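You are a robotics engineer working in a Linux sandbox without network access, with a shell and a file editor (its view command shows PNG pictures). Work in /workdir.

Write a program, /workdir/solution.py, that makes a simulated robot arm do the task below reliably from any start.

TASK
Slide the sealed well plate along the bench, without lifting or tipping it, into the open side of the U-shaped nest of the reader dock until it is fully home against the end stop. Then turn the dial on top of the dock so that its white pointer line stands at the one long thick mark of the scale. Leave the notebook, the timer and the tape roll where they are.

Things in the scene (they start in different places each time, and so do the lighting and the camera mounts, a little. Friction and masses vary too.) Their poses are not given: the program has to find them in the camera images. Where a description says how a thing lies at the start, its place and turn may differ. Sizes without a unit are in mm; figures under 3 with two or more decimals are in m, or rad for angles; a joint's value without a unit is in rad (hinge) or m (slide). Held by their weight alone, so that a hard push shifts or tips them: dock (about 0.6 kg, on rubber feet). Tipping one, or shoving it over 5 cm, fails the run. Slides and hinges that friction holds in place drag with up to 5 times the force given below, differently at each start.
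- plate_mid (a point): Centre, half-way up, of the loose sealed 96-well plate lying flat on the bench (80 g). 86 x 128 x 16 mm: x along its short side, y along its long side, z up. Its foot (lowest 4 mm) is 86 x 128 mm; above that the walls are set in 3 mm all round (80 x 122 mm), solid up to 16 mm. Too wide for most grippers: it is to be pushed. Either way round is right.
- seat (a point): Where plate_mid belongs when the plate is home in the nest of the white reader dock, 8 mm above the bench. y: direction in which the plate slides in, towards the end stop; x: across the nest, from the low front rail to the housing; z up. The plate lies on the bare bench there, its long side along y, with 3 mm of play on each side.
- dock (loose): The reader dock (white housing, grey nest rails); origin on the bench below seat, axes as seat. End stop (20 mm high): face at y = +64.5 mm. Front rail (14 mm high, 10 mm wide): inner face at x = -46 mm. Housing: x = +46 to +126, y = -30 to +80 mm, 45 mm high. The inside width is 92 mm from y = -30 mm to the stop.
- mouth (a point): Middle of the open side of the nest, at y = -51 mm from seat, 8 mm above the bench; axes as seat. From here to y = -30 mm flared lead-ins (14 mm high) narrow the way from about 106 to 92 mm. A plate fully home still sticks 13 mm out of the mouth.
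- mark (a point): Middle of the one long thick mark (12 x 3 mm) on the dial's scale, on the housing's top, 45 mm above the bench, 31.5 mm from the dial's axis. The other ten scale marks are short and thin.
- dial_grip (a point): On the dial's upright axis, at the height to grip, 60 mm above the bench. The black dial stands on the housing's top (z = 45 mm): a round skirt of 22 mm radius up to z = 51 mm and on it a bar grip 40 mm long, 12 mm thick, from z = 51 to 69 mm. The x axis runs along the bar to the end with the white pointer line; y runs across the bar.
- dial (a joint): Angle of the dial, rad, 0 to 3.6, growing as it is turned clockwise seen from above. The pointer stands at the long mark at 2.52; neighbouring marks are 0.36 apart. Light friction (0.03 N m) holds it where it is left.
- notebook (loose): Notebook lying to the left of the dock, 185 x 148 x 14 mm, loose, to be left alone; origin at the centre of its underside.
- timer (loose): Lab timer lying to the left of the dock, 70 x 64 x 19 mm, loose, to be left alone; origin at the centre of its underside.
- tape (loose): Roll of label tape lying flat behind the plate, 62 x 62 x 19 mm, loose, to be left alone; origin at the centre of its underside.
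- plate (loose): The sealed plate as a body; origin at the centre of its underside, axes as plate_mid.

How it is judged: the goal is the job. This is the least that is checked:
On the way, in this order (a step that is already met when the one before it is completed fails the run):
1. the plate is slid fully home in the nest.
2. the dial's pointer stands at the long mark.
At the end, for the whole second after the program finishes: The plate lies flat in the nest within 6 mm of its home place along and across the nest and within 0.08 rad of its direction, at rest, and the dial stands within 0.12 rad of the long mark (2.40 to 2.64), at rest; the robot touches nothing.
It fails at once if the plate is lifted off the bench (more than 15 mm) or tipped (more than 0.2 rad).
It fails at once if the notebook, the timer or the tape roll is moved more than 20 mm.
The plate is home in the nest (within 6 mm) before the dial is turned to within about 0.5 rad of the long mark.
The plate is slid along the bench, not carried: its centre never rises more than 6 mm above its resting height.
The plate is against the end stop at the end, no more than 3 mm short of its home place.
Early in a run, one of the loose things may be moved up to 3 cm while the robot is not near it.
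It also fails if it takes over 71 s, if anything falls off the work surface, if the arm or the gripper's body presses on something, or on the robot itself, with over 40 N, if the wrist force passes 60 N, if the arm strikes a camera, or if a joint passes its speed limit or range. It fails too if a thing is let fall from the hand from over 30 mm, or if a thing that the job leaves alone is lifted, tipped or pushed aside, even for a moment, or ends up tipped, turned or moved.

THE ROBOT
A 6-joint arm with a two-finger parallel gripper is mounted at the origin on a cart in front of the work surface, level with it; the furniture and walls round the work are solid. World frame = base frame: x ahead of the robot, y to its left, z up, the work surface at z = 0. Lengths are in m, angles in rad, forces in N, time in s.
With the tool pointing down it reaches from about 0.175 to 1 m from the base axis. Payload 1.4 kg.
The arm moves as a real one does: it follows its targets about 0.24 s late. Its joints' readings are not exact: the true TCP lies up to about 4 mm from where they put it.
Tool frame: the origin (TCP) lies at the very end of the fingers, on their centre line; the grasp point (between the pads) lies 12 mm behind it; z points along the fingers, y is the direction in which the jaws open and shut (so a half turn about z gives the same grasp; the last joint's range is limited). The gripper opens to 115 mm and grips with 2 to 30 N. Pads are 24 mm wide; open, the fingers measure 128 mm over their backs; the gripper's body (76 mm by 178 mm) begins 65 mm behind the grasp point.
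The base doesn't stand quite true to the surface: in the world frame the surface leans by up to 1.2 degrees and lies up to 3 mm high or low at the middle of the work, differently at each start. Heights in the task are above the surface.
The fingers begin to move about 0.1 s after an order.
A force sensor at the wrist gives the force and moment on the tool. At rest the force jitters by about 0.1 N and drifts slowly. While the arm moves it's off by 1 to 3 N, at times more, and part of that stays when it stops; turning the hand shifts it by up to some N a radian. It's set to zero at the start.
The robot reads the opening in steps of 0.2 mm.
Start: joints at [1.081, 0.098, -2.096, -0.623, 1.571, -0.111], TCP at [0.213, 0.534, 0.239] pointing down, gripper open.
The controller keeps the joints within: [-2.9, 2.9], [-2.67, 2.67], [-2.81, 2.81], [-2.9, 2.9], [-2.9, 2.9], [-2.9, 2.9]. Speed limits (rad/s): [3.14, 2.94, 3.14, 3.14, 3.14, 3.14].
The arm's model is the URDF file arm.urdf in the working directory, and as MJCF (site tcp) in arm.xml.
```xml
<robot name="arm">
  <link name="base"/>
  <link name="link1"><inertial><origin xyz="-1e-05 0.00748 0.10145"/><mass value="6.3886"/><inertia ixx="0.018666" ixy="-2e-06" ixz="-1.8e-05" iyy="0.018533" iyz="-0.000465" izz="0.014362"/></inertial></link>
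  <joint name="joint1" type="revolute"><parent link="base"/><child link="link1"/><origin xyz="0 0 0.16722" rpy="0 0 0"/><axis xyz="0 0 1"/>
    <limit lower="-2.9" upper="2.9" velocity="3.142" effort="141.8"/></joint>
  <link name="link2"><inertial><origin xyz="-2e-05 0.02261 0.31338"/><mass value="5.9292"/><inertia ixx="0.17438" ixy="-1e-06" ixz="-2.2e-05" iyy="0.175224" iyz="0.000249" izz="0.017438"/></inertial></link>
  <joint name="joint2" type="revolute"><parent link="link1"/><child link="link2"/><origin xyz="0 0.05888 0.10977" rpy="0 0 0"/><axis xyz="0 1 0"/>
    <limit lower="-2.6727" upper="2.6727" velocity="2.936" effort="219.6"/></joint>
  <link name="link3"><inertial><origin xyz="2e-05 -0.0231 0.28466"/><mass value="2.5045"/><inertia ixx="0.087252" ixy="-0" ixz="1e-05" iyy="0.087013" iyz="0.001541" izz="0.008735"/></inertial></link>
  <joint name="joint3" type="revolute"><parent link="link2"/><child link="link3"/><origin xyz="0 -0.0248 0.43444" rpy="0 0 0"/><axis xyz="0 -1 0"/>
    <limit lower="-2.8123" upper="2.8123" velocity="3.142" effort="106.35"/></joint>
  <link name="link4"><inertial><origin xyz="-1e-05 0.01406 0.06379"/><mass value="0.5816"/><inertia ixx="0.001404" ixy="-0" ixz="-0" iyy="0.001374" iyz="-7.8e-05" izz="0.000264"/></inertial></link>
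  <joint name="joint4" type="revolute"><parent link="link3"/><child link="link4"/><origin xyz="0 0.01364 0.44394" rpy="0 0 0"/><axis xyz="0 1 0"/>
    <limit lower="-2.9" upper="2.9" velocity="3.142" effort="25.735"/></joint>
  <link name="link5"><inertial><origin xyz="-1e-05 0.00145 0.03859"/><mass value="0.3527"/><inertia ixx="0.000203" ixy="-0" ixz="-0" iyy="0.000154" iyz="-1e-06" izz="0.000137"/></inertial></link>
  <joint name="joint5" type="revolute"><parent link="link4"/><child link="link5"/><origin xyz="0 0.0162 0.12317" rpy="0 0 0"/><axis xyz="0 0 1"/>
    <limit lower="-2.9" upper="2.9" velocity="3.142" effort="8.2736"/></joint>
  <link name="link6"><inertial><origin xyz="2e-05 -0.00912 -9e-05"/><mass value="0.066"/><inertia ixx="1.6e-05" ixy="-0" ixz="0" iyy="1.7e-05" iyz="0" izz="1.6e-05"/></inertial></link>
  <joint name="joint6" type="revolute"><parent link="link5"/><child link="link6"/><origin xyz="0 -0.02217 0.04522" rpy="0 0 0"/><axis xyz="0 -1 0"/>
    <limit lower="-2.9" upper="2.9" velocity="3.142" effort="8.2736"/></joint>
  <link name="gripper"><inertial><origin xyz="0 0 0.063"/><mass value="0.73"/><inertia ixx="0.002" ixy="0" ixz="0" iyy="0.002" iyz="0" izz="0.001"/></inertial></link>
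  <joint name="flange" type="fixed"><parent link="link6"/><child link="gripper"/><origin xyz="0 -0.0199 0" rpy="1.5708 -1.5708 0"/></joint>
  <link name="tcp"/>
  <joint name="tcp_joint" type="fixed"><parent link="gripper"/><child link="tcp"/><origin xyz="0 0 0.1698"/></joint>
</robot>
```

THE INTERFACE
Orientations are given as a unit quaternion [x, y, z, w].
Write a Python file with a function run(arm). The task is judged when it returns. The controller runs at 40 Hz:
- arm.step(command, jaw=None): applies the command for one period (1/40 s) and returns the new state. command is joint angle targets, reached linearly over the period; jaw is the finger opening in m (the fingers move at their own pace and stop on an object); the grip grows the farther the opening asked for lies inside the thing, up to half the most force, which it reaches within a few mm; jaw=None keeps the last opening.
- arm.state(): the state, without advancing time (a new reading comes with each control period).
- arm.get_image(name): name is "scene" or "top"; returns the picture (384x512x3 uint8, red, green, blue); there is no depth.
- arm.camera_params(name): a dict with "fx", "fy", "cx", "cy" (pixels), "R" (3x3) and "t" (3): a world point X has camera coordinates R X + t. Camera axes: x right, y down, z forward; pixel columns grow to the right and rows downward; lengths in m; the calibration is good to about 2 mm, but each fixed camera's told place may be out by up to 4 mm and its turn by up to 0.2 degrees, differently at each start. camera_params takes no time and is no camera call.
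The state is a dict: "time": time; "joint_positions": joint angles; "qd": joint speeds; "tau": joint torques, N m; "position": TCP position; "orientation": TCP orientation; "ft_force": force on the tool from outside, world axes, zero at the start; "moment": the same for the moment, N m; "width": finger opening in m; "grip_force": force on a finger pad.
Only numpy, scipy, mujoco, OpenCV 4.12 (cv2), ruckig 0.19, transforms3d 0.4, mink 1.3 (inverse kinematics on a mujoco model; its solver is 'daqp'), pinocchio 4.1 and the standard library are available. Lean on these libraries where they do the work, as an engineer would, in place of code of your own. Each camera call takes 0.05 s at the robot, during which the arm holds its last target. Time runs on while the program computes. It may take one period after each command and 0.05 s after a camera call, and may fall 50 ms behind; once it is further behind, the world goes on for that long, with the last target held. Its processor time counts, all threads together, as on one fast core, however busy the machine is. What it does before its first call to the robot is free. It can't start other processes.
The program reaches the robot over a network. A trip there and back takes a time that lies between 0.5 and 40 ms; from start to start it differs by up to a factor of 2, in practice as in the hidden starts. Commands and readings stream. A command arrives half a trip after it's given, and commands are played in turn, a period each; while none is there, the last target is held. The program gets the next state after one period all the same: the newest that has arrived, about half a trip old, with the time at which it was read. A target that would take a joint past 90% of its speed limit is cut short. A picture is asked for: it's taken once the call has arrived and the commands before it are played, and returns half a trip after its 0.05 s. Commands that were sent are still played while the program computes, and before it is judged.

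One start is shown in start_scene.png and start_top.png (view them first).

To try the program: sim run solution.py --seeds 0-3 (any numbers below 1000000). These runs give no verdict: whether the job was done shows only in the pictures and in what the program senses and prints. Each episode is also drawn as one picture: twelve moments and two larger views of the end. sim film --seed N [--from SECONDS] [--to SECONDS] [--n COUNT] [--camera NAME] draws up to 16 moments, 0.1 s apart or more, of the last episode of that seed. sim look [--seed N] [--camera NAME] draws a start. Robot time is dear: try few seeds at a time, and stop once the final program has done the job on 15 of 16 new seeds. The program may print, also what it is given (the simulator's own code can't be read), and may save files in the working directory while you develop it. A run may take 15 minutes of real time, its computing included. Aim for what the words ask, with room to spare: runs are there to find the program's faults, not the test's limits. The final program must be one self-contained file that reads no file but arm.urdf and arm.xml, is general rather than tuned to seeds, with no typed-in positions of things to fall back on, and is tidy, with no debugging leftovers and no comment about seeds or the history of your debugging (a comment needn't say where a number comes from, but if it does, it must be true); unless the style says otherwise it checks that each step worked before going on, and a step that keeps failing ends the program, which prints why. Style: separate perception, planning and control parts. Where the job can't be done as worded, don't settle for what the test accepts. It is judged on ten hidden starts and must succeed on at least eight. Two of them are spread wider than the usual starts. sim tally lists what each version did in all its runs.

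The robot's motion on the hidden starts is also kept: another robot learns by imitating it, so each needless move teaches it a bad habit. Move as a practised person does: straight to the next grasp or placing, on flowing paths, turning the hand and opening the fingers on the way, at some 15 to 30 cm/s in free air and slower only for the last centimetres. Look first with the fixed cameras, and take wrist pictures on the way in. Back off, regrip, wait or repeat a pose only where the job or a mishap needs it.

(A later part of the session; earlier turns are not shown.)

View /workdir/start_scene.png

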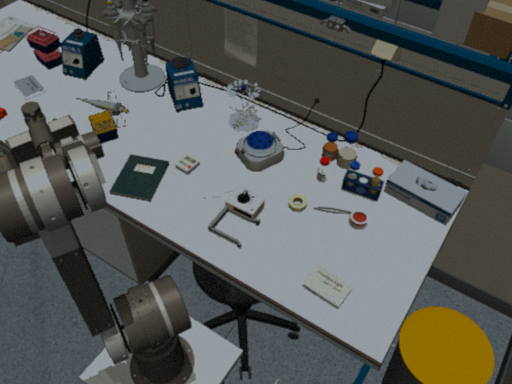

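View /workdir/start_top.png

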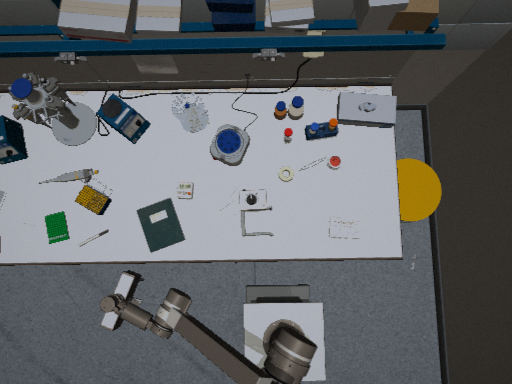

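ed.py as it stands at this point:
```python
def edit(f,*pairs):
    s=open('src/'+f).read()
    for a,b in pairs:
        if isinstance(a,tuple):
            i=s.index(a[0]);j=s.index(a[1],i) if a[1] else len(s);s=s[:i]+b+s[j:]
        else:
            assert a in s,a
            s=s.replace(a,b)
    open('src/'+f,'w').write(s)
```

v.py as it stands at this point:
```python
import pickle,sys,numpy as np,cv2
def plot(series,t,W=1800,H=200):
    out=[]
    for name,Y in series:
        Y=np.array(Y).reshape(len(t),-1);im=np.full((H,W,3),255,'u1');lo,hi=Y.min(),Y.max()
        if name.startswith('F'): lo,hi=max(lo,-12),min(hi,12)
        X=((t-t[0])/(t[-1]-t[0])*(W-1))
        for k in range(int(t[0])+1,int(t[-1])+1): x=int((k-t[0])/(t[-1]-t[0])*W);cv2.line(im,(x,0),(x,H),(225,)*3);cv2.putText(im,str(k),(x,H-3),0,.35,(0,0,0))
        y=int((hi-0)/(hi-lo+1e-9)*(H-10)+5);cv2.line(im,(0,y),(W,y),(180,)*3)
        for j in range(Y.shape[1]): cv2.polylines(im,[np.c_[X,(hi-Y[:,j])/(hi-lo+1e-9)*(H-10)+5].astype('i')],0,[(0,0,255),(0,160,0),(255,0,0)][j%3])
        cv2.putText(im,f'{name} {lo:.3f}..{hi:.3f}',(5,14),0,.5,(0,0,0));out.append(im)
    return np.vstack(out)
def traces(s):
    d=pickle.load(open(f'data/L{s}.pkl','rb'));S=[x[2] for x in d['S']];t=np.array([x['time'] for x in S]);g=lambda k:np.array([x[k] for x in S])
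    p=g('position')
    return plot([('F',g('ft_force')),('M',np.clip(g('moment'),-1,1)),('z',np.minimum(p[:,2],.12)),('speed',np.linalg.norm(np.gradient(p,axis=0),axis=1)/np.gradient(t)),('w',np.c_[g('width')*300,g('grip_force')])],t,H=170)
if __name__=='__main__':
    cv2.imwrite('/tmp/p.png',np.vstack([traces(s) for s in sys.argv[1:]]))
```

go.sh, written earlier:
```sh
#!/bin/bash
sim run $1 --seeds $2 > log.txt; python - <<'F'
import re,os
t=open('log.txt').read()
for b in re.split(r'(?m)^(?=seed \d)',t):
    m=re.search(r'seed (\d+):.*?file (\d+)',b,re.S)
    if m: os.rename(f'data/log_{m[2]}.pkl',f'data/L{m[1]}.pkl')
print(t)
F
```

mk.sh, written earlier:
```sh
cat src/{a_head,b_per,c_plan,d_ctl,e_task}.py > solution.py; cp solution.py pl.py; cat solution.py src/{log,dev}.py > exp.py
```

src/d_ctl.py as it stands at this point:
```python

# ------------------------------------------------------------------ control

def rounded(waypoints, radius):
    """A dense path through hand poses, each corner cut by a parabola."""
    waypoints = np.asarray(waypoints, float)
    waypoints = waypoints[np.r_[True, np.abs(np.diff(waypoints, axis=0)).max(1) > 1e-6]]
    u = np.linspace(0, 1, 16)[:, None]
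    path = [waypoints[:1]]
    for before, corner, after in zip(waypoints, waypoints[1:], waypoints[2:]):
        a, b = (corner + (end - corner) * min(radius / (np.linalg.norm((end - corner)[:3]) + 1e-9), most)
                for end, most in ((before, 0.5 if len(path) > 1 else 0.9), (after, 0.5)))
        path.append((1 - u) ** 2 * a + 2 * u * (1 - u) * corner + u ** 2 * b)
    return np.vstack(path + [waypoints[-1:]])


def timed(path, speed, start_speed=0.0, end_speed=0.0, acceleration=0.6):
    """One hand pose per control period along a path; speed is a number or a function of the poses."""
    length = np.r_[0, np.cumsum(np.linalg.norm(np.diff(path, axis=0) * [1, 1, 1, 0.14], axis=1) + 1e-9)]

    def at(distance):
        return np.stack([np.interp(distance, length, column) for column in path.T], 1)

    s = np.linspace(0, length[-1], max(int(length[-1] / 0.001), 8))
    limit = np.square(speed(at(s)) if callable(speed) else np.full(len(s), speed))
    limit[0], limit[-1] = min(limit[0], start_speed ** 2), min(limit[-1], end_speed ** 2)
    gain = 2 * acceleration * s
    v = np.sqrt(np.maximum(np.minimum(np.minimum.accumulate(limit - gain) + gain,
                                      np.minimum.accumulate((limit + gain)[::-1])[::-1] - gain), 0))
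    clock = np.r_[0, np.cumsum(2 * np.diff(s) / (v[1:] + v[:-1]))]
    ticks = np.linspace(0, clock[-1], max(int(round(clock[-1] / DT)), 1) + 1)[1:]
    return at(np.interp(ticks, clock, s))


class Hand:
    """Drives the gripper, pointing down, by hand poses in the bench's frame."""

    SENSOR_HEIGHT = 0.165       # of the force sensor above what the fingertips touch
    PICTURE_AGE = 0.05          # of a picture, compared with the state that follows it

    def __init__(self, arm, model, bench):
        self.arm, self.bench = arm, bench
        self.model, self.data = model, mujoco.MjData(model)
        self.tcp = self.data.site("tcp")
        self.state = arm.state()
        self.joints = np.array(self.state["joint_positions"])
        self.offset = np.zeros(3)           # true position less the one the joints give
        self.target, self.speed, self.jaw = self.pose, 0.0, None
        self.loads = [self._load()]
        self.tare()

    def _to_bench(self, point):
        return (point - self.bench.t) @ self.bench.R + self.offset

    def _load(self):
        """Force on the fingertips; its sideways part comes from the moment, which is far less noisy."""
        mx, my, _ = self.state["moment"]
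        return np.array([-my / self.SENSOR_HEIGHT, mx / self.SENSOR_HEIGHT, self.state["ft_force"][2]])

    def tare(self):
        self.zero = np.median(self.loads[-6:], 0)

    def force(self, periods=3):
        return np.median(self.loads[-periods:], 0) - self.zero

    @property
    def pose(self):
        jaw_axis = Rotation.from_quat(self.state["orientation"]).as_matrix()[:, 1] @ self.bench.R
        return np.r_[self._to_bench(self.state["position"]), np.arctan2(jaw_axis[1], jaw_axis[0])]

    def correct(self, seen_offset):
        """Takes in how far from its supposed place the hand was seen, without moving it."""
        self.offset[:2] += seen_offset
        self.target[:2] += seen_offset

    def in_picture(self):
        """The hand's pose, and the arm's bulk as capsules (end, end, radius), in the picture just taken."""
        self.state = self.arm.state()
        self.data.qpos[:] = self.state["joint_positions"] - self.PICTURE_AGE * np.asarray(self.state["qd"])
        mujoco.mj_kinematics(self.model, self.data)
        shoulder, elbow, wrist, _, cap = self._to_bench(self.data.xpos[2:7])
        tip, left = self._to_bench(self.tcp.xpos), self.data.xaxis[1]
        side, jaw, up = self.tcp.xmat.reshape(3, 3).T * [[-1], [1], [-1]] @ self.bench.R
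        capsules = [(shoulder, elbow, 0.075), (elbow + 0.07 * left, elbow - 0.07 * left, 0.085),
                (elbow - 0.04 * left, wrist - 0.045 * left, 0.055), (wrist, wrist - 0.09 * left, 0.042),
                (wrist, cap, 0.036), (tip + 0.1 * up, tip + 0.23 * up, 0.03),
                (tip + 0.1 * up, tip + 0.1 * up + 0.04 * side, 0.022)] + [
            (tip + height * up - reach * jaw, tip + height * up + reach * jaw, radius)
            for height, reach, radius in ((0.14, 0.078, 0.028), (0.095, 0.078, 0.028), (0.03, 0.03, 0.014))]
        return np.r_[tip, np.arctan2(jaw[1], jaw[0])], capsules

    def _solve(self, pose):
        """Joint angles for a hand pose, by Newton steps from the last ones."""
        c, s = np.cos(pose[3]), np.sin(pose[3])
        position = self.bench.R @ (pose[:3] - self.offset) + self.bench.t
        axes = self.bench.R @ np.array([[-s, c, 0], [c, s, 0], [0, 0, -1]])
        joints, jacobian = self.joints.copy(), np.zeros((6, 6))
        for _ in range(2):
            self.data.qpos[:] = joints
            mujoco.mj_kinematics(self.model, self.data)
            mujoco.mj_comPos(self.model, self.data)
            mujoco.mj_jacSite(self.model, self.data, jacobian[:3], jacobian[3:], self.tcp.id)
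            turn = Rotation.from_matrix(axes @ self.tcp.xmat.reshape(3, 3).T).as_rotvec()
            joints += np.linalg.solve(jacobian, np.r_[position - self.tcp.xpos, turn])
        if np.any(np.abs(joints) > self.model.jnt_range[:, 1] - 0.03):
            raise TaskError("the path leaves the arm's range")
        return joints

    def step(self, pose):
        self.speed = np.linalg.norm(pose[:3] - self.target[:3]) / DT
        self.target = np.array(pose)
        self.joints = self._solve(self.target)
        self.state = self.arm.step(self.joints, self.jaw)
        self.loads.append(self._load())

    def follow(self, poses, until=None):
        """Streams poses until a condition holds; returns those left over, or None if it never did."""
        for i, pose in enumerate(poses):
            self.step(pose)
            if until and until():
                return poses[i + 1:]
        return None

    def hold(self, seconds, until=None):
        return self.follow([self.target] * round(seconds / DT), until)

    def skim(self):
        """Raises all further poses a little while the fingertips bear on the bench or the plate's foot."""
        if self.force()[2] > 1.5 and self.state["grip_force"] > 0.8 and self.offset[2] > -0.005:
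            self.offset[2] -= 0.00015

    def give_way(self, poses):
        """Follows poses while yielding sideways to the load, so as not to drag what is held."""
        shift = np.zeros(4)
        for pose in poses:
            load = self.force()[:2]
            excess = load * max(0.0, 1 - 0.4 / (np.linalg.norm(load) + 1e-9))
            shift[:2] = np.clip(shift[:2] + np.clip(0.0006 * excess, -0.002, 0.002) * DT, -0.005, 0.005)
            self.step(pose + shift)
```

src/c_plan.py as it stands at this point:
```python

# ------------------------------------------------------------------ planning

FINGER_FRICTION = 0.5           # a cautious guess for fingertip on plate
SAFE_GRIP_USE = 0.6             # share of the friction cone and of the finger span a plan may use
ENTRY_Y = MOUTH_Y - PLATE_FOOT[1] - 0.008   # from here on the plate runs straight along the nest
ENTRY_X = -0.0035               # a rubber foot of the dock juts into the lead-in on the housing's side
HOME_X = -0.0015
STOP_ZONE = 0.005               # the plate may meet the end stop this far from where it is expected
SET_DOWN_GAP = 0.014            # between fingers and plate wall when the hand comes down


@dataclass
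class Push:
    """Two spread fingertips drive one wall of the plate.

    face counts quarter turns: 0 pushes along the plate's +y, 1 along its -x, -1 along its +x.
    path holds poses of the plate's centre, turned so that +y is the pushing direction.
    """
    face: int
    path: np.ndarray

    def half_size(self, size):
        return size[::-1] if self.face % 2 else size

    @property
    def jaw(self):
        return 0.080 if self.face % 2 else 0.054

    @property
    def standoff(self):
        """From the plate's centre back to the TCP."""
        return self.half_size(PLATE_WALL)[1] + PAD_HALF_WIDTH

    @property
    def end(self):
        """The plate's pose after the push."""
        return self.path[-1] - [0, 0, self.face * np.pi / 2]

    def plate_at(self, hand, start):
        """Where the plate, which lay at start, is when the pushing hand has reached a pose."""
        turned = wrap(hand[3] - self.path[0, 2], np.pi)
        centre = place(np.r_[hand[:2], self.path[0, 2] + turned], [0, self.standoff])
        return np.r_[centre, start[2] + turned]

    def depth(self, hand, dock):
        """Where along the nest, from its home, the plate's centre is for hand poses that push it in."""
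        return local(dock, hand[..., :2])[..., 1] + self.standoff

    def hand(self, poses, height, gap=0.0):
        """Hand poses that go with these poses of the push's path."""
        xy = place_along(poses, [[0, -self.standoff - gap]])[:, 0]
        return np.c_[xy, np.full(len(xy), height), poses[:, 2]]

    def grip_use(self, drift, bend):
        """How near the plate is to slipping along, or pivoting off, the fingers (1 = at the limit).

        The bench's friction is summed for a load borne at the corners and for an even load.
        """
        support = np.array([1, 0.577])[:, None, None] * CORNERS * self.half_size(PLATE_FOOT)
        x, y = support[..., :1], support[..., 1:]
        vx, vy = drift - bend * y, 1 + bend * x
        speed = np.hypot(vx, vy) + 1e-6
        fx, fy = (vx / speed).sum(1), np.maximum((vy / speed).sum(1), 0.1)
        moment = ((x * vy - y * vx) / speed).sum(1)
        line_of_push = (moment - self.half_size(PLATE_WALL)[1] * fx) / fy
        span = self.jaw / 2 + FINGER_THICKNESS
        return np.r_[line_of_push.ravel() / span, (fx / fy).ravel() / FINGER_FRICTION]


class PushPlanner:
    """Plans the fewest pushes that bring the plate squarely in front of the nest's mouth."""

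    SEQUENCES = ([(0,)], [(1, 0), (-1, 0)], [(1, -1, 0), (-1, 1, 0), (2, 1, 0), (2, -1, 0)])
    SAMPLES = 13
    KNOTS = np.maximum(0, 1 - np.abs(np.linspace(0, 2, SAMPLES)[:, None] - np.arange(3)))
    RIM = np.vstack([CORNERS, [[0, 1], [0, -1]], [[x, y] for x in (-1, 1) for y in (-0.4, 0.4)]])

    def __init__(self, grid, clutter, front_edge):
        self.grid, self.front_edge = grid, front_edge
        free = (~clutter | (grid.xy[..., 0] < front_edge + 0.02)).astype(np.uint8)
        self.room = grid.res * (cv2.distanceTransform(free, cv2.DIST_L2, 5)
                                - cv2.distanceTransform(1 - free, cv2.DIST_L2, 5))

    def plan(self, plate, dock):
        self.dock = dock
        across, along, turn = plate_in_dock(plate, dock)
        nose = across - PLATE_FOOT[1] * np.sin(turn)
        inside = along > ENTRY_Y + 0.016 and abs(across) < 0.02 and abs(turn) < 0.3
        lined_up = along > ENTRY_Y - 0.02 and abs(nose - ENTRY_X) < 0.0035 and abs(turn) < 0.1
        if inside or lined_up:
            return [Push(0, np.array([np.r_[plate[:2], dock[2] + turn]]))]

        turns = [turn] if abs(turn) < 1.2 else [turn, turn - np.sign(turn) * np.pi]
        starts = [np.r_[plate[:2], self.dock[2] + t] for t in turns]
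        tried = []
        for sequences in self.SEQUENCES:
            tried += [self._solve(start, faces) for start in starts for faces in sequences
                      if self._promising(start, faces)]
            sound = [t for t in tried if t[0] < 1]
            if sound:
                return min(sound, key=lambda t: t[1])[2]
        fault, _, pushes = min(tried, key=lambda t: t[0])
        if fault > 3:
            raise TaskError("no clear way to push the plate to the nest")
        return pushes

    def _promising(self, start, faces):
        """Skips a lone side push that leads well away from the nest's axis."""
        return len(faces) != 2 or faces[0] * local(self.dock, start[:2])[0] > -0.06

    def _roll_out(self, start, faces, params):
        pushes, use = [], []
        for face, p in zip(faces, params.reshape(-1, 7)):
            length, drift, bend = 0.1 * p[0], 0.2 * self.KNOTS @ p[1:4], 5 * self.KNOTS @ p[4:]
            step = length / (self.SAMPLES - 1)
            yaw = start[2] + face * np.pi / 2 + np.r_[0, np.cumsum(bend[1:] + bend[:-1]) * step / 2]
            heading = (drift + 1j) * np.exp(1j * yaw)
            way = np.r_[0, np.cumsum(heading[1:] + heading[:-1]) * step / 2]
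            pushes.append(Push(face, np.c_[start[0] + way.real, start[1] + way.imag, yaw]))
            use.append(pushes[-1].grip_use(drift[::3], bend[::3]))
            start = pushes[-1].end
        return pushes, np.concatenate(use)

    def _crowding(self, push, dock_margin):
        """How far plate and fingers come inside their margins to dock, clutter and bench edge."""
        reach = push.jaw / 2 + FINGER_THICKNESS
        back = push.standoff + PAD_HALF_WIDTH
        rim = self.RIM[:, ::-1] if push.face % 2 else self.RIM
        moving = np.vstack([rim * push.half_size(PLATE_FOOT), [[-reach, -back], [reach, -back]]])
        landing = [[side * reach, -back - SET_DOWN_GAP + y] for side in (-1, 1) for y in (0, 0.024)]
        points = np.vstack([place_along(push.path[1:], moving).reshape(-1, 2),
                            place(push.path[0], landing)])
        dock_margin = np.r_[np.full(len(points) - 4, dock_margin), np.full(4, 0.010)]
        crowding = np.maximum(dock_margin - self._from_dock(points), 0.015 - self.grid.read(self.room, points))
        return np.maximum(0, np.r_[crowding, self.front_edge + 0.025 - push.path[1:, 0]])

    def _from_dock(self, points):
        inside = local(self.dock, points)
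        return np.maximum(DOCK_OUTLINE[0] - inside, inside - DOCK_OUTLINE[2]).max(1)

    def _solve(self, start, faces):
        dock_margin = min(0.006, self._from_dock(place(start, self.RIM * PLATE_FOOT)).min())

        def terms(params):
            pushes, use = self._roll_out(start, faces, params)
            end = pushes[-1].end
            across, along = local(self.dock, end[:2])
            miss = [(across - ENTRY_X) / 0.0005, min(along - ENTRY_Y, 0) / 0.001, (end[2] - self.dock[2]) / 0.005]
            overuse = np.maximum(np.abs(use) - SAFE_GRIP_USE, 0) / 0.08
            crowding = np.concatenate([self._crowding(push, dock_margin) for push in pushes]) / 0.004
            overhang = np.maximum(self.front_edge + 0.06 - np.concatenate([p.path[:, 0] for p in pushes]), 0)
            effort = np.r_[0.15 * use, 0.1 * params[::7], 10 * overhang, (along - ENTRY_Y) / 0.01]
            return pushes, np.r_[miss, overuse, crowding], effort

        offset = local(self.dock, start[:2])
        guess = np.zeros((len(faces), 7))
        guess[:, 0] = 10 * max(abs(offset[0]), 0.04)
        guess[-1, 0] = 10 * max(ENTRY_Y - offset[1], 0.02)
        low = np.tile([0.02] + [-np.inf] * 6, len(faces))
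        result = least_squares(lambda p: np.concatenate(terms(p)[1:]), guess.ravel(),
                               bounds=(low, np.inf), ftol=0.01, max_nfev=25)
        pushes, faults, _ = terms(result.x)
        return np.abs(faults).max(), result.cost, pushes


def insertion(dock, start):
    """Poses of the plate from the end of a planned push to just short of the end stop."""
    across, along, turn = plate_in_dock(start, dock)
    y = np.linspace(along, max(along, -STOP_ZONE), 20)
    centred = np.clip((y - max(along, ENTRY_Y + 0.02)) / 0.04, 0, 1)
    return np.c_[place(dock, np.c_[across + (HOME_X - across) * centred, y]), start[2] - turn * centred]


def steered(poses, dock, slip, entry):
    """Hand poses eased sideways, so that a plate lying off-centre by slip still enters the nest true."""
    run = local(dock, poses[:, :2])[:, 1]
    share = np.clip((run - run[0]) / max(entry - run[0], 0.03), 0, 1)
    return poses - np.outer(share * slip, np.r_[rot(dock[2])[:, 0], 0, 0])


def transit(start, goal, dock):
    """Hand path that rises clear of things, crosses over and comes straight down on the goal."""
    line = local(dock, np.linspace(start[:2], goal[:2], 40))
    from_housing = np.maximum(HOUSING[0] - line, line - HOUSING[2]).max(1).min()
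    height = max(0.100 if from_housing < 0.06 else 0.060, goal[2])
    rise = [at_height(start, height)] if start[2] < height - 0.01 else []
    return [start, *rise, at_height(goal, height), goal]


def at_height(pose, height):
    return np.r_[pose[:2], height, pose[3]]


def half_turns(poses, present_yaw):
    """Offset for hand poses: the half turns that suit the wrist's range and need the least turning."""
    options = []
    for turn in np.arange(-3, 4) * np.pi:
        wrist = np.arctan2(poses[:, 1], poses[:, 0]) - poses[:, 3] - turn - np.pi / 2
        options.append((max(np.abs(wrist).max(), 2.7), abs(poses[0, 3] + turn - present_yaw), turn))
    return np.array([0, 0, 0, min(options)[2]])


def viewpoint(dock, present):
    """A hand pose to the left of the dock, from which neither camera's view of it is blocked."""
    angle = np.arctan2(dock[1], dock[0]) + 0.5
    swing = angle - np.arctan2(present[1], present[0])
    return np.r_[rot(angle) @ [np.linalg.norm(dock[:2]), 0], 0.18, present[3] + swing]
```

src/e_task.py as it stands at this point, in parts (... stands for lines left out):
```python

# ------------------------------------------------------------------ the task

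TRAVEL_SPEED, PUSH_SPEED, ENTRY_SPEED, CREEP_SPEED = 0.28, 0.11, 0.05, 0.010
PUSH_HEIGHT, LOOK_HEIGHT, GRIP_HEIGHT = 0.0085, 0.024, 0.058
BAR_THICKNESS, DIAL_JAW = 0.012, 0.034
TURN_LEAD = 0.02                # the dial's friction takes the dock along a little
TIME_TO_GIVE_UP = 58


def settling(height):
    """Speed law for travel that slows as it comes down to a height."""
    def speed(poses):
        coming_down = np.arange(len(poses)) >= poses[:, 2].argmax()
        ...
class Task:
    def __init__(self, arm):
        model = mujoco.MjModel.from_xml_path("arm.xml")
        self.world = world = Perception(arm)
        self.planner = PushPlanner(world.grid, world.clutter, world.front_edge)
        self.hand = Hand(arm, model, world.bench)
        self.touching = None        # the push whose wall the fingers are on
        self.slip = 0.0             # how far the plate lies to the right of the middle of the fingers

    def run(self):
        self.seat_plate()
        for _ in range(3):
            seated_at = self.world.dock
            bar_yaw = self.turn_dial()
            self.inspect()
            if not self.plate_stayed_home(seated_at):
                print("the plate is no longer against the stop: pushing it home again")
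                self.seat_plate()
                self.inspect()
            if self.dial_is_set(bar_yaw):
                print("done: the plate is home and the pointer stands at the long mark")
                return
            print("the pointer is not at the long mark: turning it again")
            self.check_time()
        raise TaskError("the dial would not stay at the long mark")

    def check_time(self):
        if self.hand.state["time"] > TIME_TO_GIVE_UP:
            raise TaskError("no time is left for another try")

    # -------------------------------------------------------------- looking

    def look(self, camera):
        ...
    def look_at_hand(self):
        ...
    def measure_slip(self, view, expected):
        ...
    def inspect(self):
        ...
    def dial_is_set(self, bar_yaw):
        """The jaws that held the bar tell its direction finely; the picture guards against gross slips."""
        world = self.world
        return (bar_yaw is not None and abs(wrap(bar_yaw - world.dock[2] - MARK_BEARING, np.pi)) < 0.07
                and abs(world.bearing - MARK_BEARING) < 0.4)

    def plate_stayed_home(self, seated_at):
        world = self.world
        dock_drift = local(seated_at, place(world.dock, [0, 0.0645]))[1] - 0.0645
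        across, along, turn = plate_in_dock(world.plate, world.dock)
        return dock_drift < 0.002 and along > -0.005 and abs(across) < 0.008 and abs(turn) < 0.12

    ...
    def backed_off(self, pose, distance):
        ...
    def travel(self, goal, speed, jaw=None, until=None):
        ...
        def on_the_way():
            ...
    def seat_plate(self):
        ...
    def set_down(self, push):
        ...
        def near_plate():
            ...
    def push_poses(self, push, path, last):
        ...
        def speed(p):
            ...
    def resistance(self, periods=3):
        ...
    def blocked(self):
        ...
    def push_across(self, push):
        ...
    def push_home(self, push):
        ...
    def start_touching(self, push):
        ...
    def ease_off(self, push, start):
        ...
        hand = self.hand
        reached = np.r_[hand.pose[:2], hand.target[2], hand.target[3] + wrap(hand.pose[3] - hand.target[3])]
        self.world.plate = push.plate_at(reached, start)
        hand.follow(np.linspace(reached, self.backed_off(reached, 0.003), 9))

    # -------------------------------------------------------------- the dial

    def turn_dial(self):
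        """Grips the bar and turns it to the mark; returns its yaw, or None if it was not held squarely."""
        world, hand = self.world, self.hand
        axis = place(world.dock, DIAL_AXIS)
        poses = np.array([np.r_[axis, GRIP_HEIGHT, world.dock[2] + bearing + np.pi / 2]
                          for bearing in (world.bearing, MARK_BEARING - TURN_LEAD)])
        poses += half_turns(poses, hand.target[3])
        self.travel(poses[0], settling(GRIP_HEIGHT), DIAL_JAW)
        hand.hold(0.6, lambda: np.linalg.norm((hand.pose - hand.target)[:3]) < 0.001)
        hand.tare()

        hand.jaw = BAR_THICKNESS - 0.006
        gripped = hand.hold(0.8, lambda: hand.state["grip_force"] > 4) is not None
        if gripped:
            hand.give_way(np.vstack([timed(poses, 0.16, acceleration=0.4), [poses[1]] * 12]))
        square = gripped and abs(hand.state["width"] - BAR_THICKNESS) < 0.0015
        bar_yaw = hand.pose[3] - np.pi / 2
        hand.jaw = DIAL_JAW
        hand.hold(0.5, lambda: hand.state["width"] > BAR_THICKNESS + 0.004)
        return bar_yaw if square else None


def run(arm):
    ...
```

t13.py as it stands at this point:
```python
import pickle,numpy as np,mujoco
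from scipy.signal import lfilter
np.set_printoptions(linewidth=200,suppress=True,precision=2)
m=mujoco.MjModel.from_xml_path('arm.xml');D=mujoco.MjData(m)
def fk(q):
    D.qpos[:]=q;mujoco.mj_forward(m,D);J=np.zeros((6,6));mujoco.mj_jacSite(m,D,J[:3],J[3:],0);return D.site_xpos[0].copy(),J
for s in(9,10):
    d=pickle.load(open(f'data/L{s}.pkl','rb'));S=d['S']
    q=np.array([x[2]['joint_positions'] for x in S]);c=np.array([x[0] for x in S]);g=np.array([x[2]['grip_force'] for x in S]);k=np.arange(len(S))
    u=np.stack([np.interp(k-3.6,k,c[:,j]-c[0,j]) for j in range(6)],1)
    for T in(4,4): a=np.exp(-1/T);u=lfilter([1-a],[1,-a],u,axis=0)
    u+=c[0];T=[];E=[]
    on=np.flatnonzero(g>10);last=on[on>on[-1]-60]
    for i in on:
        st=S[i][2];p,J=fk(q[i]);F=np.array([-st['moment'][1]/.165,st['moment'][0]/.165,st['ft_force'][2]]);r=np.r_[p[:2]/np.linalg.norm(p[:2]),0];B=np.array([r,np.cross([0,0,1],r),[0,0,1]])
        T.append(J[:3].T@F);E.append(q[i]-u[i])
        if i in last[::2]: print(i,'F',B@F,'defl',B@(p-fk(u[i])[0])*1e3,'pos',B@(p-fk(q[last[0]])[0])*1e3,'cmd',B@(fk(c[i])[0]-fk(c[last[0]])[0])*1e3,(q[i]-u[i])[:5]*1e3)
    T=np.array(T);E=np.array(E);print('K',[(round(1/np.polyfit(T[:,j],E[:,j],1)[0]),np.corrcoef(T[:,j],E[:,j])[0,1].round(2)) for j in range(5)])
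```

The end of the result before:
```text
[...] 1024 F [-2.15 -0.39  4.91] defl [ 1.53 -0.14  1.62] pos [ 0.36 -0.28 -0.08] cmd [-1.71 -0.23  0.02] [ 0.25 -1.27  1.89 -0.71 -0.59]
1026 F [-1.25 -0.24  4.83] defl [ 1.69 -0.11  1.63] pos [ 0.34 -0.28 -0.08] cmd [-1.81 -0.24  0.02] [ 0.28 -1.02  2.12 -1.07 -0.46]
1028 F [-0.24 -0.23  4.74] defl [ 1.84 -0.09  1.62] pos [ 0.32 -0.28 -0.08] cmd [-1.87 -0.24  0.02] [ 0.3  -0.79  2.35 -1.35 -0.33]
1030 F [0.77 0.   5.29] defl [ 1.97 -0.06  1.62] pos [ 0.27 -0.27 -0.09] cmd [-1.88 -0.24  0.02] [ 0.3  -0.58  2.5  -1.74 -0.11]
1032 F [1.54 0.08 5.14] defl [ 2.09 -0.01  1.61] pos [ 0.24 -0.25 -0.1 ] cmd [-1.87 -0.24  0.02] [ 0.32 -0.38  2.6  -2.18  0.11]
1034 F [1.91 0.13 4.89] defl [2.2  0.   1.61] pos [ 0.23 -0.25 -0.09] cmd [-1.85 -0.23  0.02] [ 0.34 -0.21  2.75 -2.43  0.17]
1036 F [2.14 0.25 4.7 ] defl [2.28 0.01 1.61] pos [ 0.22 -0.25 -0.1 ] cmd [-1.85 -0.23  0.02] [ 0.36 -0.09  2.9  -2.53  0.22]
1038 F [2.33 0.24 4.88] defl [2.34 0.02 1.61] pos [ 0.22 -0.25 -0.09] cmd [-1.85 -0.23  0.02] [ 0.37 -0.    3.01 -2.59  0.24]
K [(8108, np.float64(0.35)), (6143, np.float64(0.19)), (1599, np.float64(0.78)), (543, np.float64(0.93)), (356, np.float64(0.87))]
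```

```bash
cd /workdir; python - <<'E'
from ed import edit
edit('d_ctl.py',(("    def give_way",None),'''    def follow_pressing(self, poses, press):
        """Follows poses while bearing down on what is held, and yielding sideways so as not to drag it."""
        outwards = poses[0, :2] / np.linalg.norm(poses[0, :2])
        sag = press * self.COMPLIANCE * np.r_[-outwards, -1, 0]
        path = np.vstack([[poses[0]] * 6, poses, [poses[-1]] * 16])
        shares = np.interp(range(len(path)), [0, 9, len(path) - 17, len(path) - 10], [0, 1, 1, 0])
        shift = np.zeros(4)
        for pose, share in zip(path, shares):
            shift[:2] += np.clip(0.0003 * self.force()[:2], -0.002, 0.002) * DT
            self.step(pose + shift + share * sag)

'''),("    PICTURE_AGE","    COMPLIANCE = 0.00038        # m/N: pressing down, the hand gives this much upwards and as much outwards\n    PICTURE_AGE"))
edit('c_plan.py',("np.r_[plate[:2], dock[2] + turn]]","np.r_[plate[:2], dock[2] + (turn if along < MOUTH_Y else 0)]]"))
edit('e_task.py',("hand.give_way(np.vstack([timed(poses, 0.16, acceleration=0.4), [poses[1]] * 12]))","hand.follow_pressing(timed(poses, 0.18, acceleration=0.45), DIAL_PRESS)"),
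(("TURN_LEAD = 0.02","TIME_TO_GIVE_UP ="),"DIAL_PRESS = 9.0                # N; holds the light dock still against the dial's friction\n"),("MARK_BEARING - TURN_LEAD","MARK_BEARING"),
(("    def run(self):","    def check_time"),'''    def run(self):
        self.seat_plate()
        seated_at = self.world.dock
        self.set_dial()
        if not self.plate_stayed_home(seated_at):
            print("the plate is no longer against the stop: pushing it home again")
            self.seat_plate()
            self.travel(at_height(self.backed_off(self.hand.target, 0.02), 0.1), TRAVEL_SPEED)
        print("done: the plate is home and the pointer stands at the long mark")

'''),
("dock_drift < 0.002 and along > -0.005","dock_drift < 0.002 and along > -0.007"),
("    def turn_dial(self):",'''    def set_dial(self):
        for _ in range(3):
            self.check_time()
            bar_yaw = self.turn_dial()
            self.inspect()
            if self.dial_is_set(bar_yaw):
                return
            print("the pointer is not at the long mark")
        raise TaskError("the dial could not be set to the long mark")

    def turn_dial(self):'''))
E
cat >> go.sh <<'E'
E
cat > g.sh <<'E'
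for s in "$@"; do ./go.sh exp.py $s | grep -v -e drawn -e '^[0-9]* run' -e file -e '^$' -e printed | sed 's/np.float64//g;s/array//g;s/peaks.*limit)://'; done
E
bash mk.sh; bash g.sh 6 15 | grep -v "find ('...', 'plate"; python v.py 6 15
```

View /tmp/p.png

```text
seed 6: ran (20.91 s, 0.7 s of it while the program computed)
   {'wrist_N': 13.0, 'joint_speed': 0.48}
    dock [ 0.44   0.107 -0.057] 0.1
    0 plan ([0.153, -0.357, -0.002], [0])
    3.58 find ('scene', 'plate', 0.012, [-0.0, -0.0, -0.7], 0.99)
    5.17 find_hand [ 4.5 -3. ]
    5.17 find ('top', 'dock', 0.01, [-0.1, -0.0, 0.0], 1.0)
    8.31 find ('top', 'dock', 0.01, [-0.1, -0.0, -0.1], 1.0)
    12.59 ease_off (([-1. , -1.1, -0.1]), ([ 0.0045, -0.003 , -0.0021]))
    12.59 find_hand [-2.7  1.5]
    12.59 find ('top', 'dock', 0.01, [-0.4, 1.0, -7.7], 0.96)
    19.36 find ('top', 'dock', 0.01, [-0.4, 0.1, -8.9], 0.92)
    19.36 find ('scene', 'plate', 0.012, [-2.4, -0.4, -7.9], 0.77)
    19.36 inspect (([-2.6, -2.6,  8.5]), (0.163))
    19.36 dial_is_set ((0.019), np.True_, 'w', [0.011895])
    done: the plate is home and the pointer stands at the long mark
seed 15: ran (22.63 s, 1.14 s of it while the program computed)
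   {'wrist_N': 10.2, 'joint_speed': 0.41}
    dock [ 0.47   0.237 -0.191] 0.3
    0 plan ([0.209, -0.451, 0.1], [0])
    3.9 find ('scene', 'plate', 0.012, [-10.2, -12.4, 39.6], 0.01)
    3.9 find ('scene', 'plate', 0.04, [-9.9, -24.5, 3.3], 0.94)
    3.9 plan ([0.202, -0.477, 0.103], [0])
    5.68 find_hand [-0.3 -2.4]
    5.68 find ('top', 'dock', 0.01, [-0.1, 0.0, -0.3], 1.0)
    10.07 find ('top', 'dock', 0.01, [-0.1, -0.0, -0.3], 1.0)
    14.08 ease_off (([-3.6,  0.1, -0.1]), ([-0.0003, -0.0024,  0.    ]))
    14.08 find_hand [-0.9  2.7]
    14.08 find ('top', 'dock', 0.01, [-0.3, 0.5, -3.2], 0.96)
    21.08 find ('top', 'dock', 0.01, [-1.2, -0.4, -46.8], 0.89)
    21.08 find ('scene', 'plate', 0.012, [2.5, -2.1, -30.2], 0.73)
    21.08 inspect (([ 0.5, -2.1, 19.7]), (0.178))
    21.08 dial_is_set ((0.057), np.True_, 'w', [0.011895])
    done: the plate is home and the pointer stands at the long mark
```

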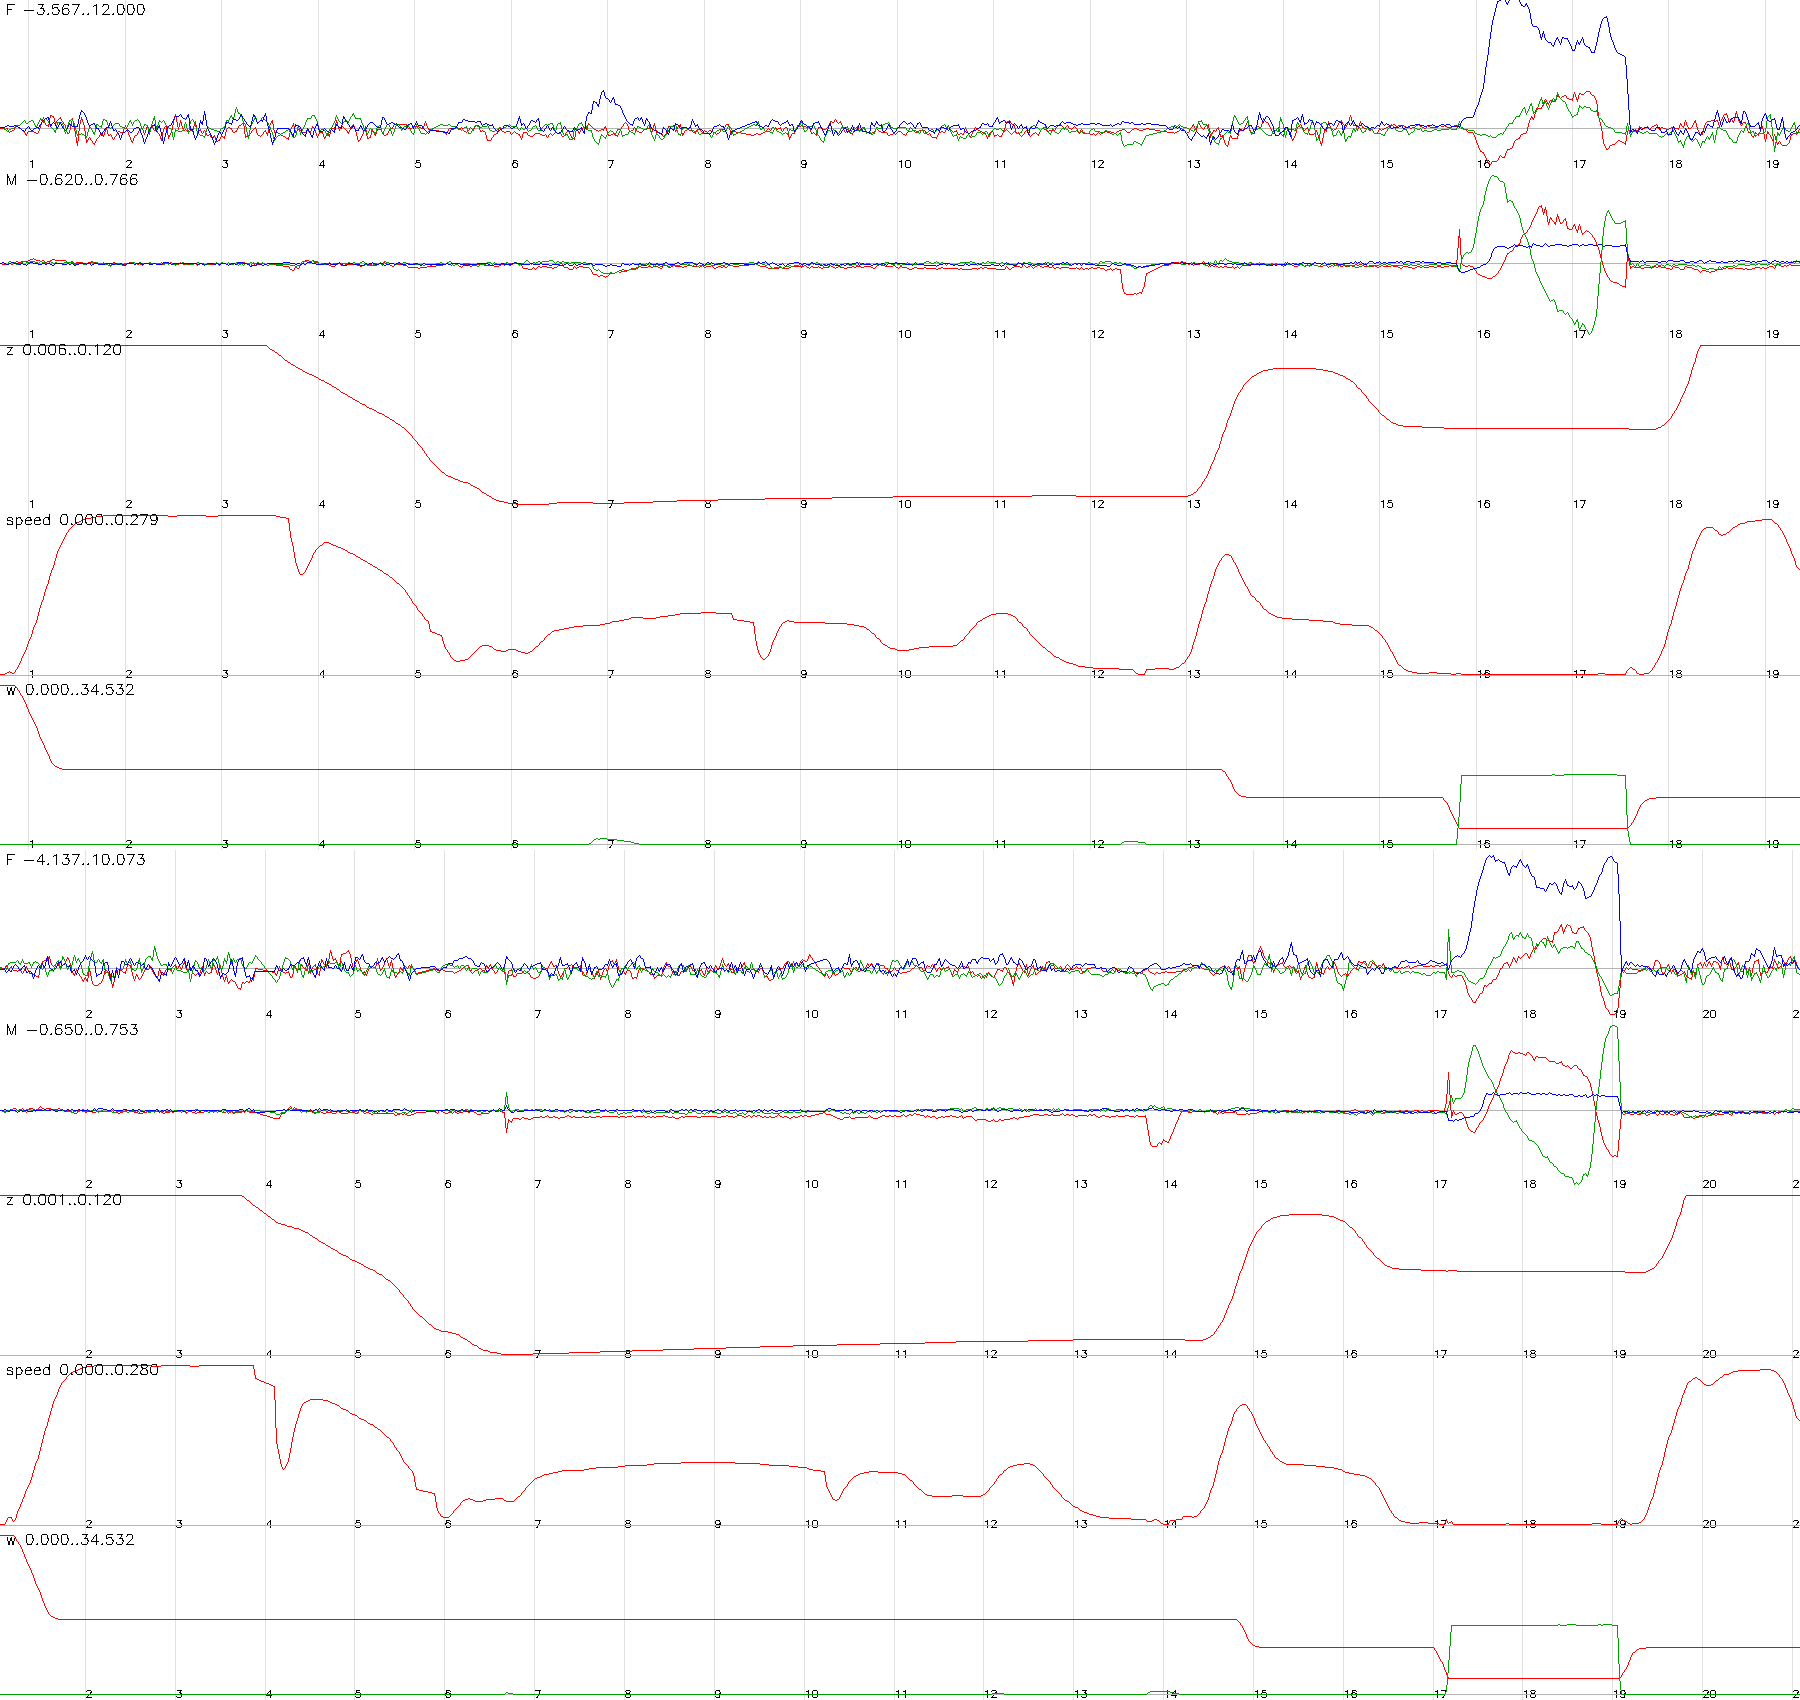

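```bash
cd /workdir; sed -i 's/for s in(9,10)/for s in(6,15)/;s/last=on\[on>on\[-1\]-60\]/last=on/;s/last\[::2\]/last[::4]/' t13.py; python t13.py | cut -c1-120
cat > t14.py <<'E'
import pickle,sys,numpy as np
from scipy.spatial.transform import Rotation as Ro
from scipy.ndimage import median_filter
for s in sys.argv[1:]:
    S=[x[2] for x in pickle.load(open(f'data/L{s}.pkl','rb'))['S']]
    g=np.array([x['grip_force'] for x in S]);n=np.argmax(g>10);g=g[:n];S=S[:n]
    e=np.flatnonzero(g>.03)[-1];b=e
    while S[b]['position'][2]<.024: b-=1
    F=np.array([[-x['moment'][1]/.165,x['moment'][0]/.165,0] for x in S]);F-=np.median(F[b-6:b],0)
    r=median_filter(np.abs([f@Ro.from_quat(x['orientation']).as_matrix()[:,0] for f,x in zip(F,S)]),3)
    k=np.flatnonzero(g[b:]>.03)[0]+b
    print(s,'slide',np.median(r[k:k+20]).round(2),'g',np.median(g[k:k+20]).round(2),'max',r[k+3:e-22].max().round(2),'stop',r[e-22:].max().round(2),r[k:e:10].round(1))
E
python t14.py 0 1 2 3 6 9 10 11 15
```

```text
586 F [-0.17  0.05  0.64] defl [0.06 0.08 0.14] pos [0. 0. 0.] cmd [0. 0. 0.] [ 0.01 -0.26 -0.01 -0.    0.36]
590 F [-0.66 -0.    1.09] defl [0.08 0.07 0.14] pos [ 0.01 -0.   -0.01] cmd [-1.55  0.02 -1.5 ] [ 0.02 -0.24  0.02 -0.04
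594 F [-2.92  0.07  3.1 ] defl [0.49 0.05 0.44] pos [ 0.1  -0.02 -0.03] cmd [-3.12  0.04 -3.  ] [ 0.08 -0.4   0.74  0.27
598 F [-4.55  0.35  9.  ] defl [1.4  0.04 1.18] pos [ 0.17 -0.02 -0.1 ] cmd [-3.6   0.06 -3.37] [ 0.25 -0.76  1.62 -1.14
602 F [-4.26  0.73 12.47] defl [2.39 0.04 2.1 ] pos [ 0.13  0.   -0.15] cmd [-3.74  0.08 -3.37] [ 0.46 -1.38  2.28 -3.26
606 F [-3.08  1.39 12.81] defl [3.11 0.05 2.73] pos [ 0.12  0.03 -0.16] cmd [-3.87  0.11 -3.37] [ 0.6  -1.8   3.04 -4.03
610 F [-2.19  1.58 12.74] defl [3.55 0.09 3.07] pos [ 0.12  0.09 -0.16] cmd [-3.96  0.16 -3.36] [ 0.67 -1.95  3.57 -4.42
614 F [-0.42  2.02 11.53] defl [3.83 0.15 3.23] pos [ 0.12  0.17 -0.15] cmd [-4.02  0.22 -3.36] [ 0.69 -1.94  3.92 -4.7 
618 F [1.38 2.65 9.68] defl [4.03 0.23 3.3 ] pos [ 0.15  0.29 -0.16] cmd [-4.02  0.29 -3.36] [ 0.67 -1.82  4.2  -4.88  1
622 F [2.25 1.54 8.38] defl [4.13 0.24 3.3 ] pos [ 0.15  0.35 -0.19] cmd [-3.98  0.37 -3.36] [ 0.72 -1.66  4.38 -5.01  1
626 F [3.06 1.9  8.8 ] defl [4.19 0.19 3.3 ] pos [ 0.17  0.37 -0.2 ] cmd [-3.91  0.43 -3.36] [ 0.63 -1.58  4.49 -5.06  1
630 F [2.96 1.13 8.73] defl [4.19 0.12 3.28] pos [ 0.17  0.37 -0.22] cmd [-3.83  0.48 -3.36] [ 0.56 -1.53  4.48 -5.15  1
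634 F [3.24 0.86 8.56] defl [4.16 0.07 3.27] pos [ 0.17  0.38 -0.24] cmd [-3.24  0.52 -2.88] [ 0.5  -1.51  4.39 -5.29  1
638 F [3.79 0.8  7.92] defl [4.06 0.04 3.21] pos [ 0.18  0.4  -0.26] cmd [-1.16  0.53 -0.96] [ 0.45 -1.48  4.14 -5.58  1
642 F [2.9  0.37 8.19] defl [3.45 0.02 2.63] pos [ 0.25  0.43 -0.26] cmd [-0.05  0.55  0.01] [ 0.38 -0.8   2.96 -6.84  1
646 F [-2.68  0.08 10.93] defl [ 2.46 -0.03  1.55] pos [ 0.43  0.41 -0.29] cmd [0.   0.56 0.  ] [ 0.31  0.31  2.15 -5.67
650 F [-2.28 -0.46  7.68] defl [ 1.54 -0.04  0.77] pos [ 0.46  0.41 -0.25] cmd [-0.06  0.57  0.01] [ 0.22  0.76  1.31 -4
654 F [-2.51 -0.65  6.94] defl [ 1.03 -0.06  0.32] pos [ 0.47  0.41 -0.24] cmd [-0.06  0.57  0.01] [ 0.14  1.08  0.75 -3
K [(2301, np.float64(0.9)), (3307, np.float64(0.61)), (1310, np.float64(0.94)), (395, np.float64(0.9)), (432, np.float64
622 F [-0.89 -0.02  0.72] defl [0.12 0.08 0.18] pos [0. 0. 0.] cmd [0. 0. 0.] [ 0.2  -0.2   0.06 -0.23 -0.13]
626 F [-0.64  0.2   1.  ] defl [0.13 0.08 0.19] pos [ 0.   -0.   -0.01] cmd [-1.53  0.04 -1.53] [ 0.21 -0.2   0.07 -0.21
630 F [-2.65  0.17  2.68] defl [0.51 0.06 0.5 ] pos [ 0.06 -0.01 -0.02] cmd [-3.06  0.07 -3.06] [ 0.25 -0.34  0.84  0.26
634 F [-3.32  0.49  7.17] defl [1.32 0.05 1.26] pos [ 0.05 -0.   -0.1 ] cmd [-3.53  0.08 -3.44] [ 0.38 -0.72  1.64 -0.98
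638 F [-1.9   0.71  9.74] defl [2.27 0.05 2.2 ] pos [-0.01  0.02 -0.14] cmd [-3.62  0.1  -3.44] [ 0.53 -1.26  2.3  -3.08
642 F [-0.58  1.4   9.48] defl [2.97 0.1  2.85] pos [-0.01  0.09 -0.14] cmd [-3.68  0.13 -3.44] [ 0.64 -1.62  3.09 -3.81
646 F [0.85 2.12 9.39] defl [3.41 0.21 3.21] pos [ 0.02  0.22 -0.12] cmd [-3.69  0.18 -3.44] [ 0.7  -1.74  3.62 -4.22  0
650 F [1.81 2.6  9.15] defl [3.68 0.3  3.39] pos [ 0.07  0.34 -0.11] cmd [-3.66  0.25 -3.44] [ 0.7  -1.73  3.96 -4.52  1
654 F [2.24 2.33 9.21] defl [3.79 0.25 3.45] pos [ 0.07  0.33 -0.13] cmd [-3.61  0.33 -3.44] [ 0.65 -1.7   4.1  -4.66  1
658 F [2.63 2.08 8.24] defl [3.82 0.19 3.46] pos [ 0.08  0.33 -0.15] cmd [-3.55  0.4  -3.44] [ 0.56 -1.66  4.16 -4.72  1
662 F [3.11 1.72 7.13] defl [3.82 0.12 3.44] pos [ 0.09  0.33 -0.18] cmd [-3.47  0.46 -3.43] [ 0.47 -1.62  4.13 -4.85  1
666 F [3.5  1.3  7.58] defl [3.79 0.05 3.41] pos [ 0.1   0.32 -0.21] cmd [-3.38  0.51 -3.43] [ 0.35 -1.58  4.03 -5.01  1
670 F [3.9  1.04 6.9 ] defl [ 3.73 -0.05  3.38] pos [ 0.11  0.29 -0.25] cmd [-3.27  0.55 -3.43] [ 0.23 -1.58  3.88 -5.17
674 F [4.16 0.77 7.33] defl [ 3.65 -0.14  3.34] pos [ 0.11  0.25 -0.28] cmd [-3.16  0.59 -3.43] [ 0.12 -1.61  3.69 -5.33
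678 F [4.45 0.66 7.18] defl [ 3.55 -0.23  3.31] pos [ 0.1   0.21 -0.32] cmd [-1.58  0.58 -1.95] [ 0.02 -1.65  3.43 -5.55
682 F [3.76 0.32 6.24] defl [ 3.31 -0.24  3.09] pos [ 0.21  0.23 -0.29] cmd [0.49 0.57 0.01] [ 0.   -1.47  2.82 -6.28  0
686 F [ 0.96 -0.02  7.1 ] defl [ 2.46 -0.24  2.17] pos [ 0.38  0.24 -0.3 ] cmd [0.6  0.58 0.02] [-0.03 -0.76  1.93 -5.52
690 F [-3.6  -0.19  9.09] defl [ 1.52 -0.27  1.13] pos [ 0.57  0.23 -0.32] cmd [0.6  0.58 0.02] [-0.07  0.03  1.18 -4.02
694 F [-5.15 -0.37  9.88] defl [ 0.9  -0.27  0.48] pos [ 0.67  0.22 -0.32] cmd [0.58 0.58 0.02] [-0.11  0.5   0.46 -3.55
K [(2327, np.float64(0.87)), (3752, np.float64(0.62)), (1494, np.float64(0.93)), (435, np.float64(0.91)), (407, np.float
Traceback (most recent call last):
  File "/workdir/t14.py", line 12, in <module>
    print(s,'slide',np.median(r[k:k+20]).round(2),'g',np.median(g[k:k+20]).round(2),'max',r[k+3:e-22].max().round(2),'stop',r[e-22:].max().round(2),r[k:e:10].round(1))
                                                                                          ~~~~~~~~~~~~~~~^^
ValueError: zero-size array to reduction operation maximum which has no identity
```

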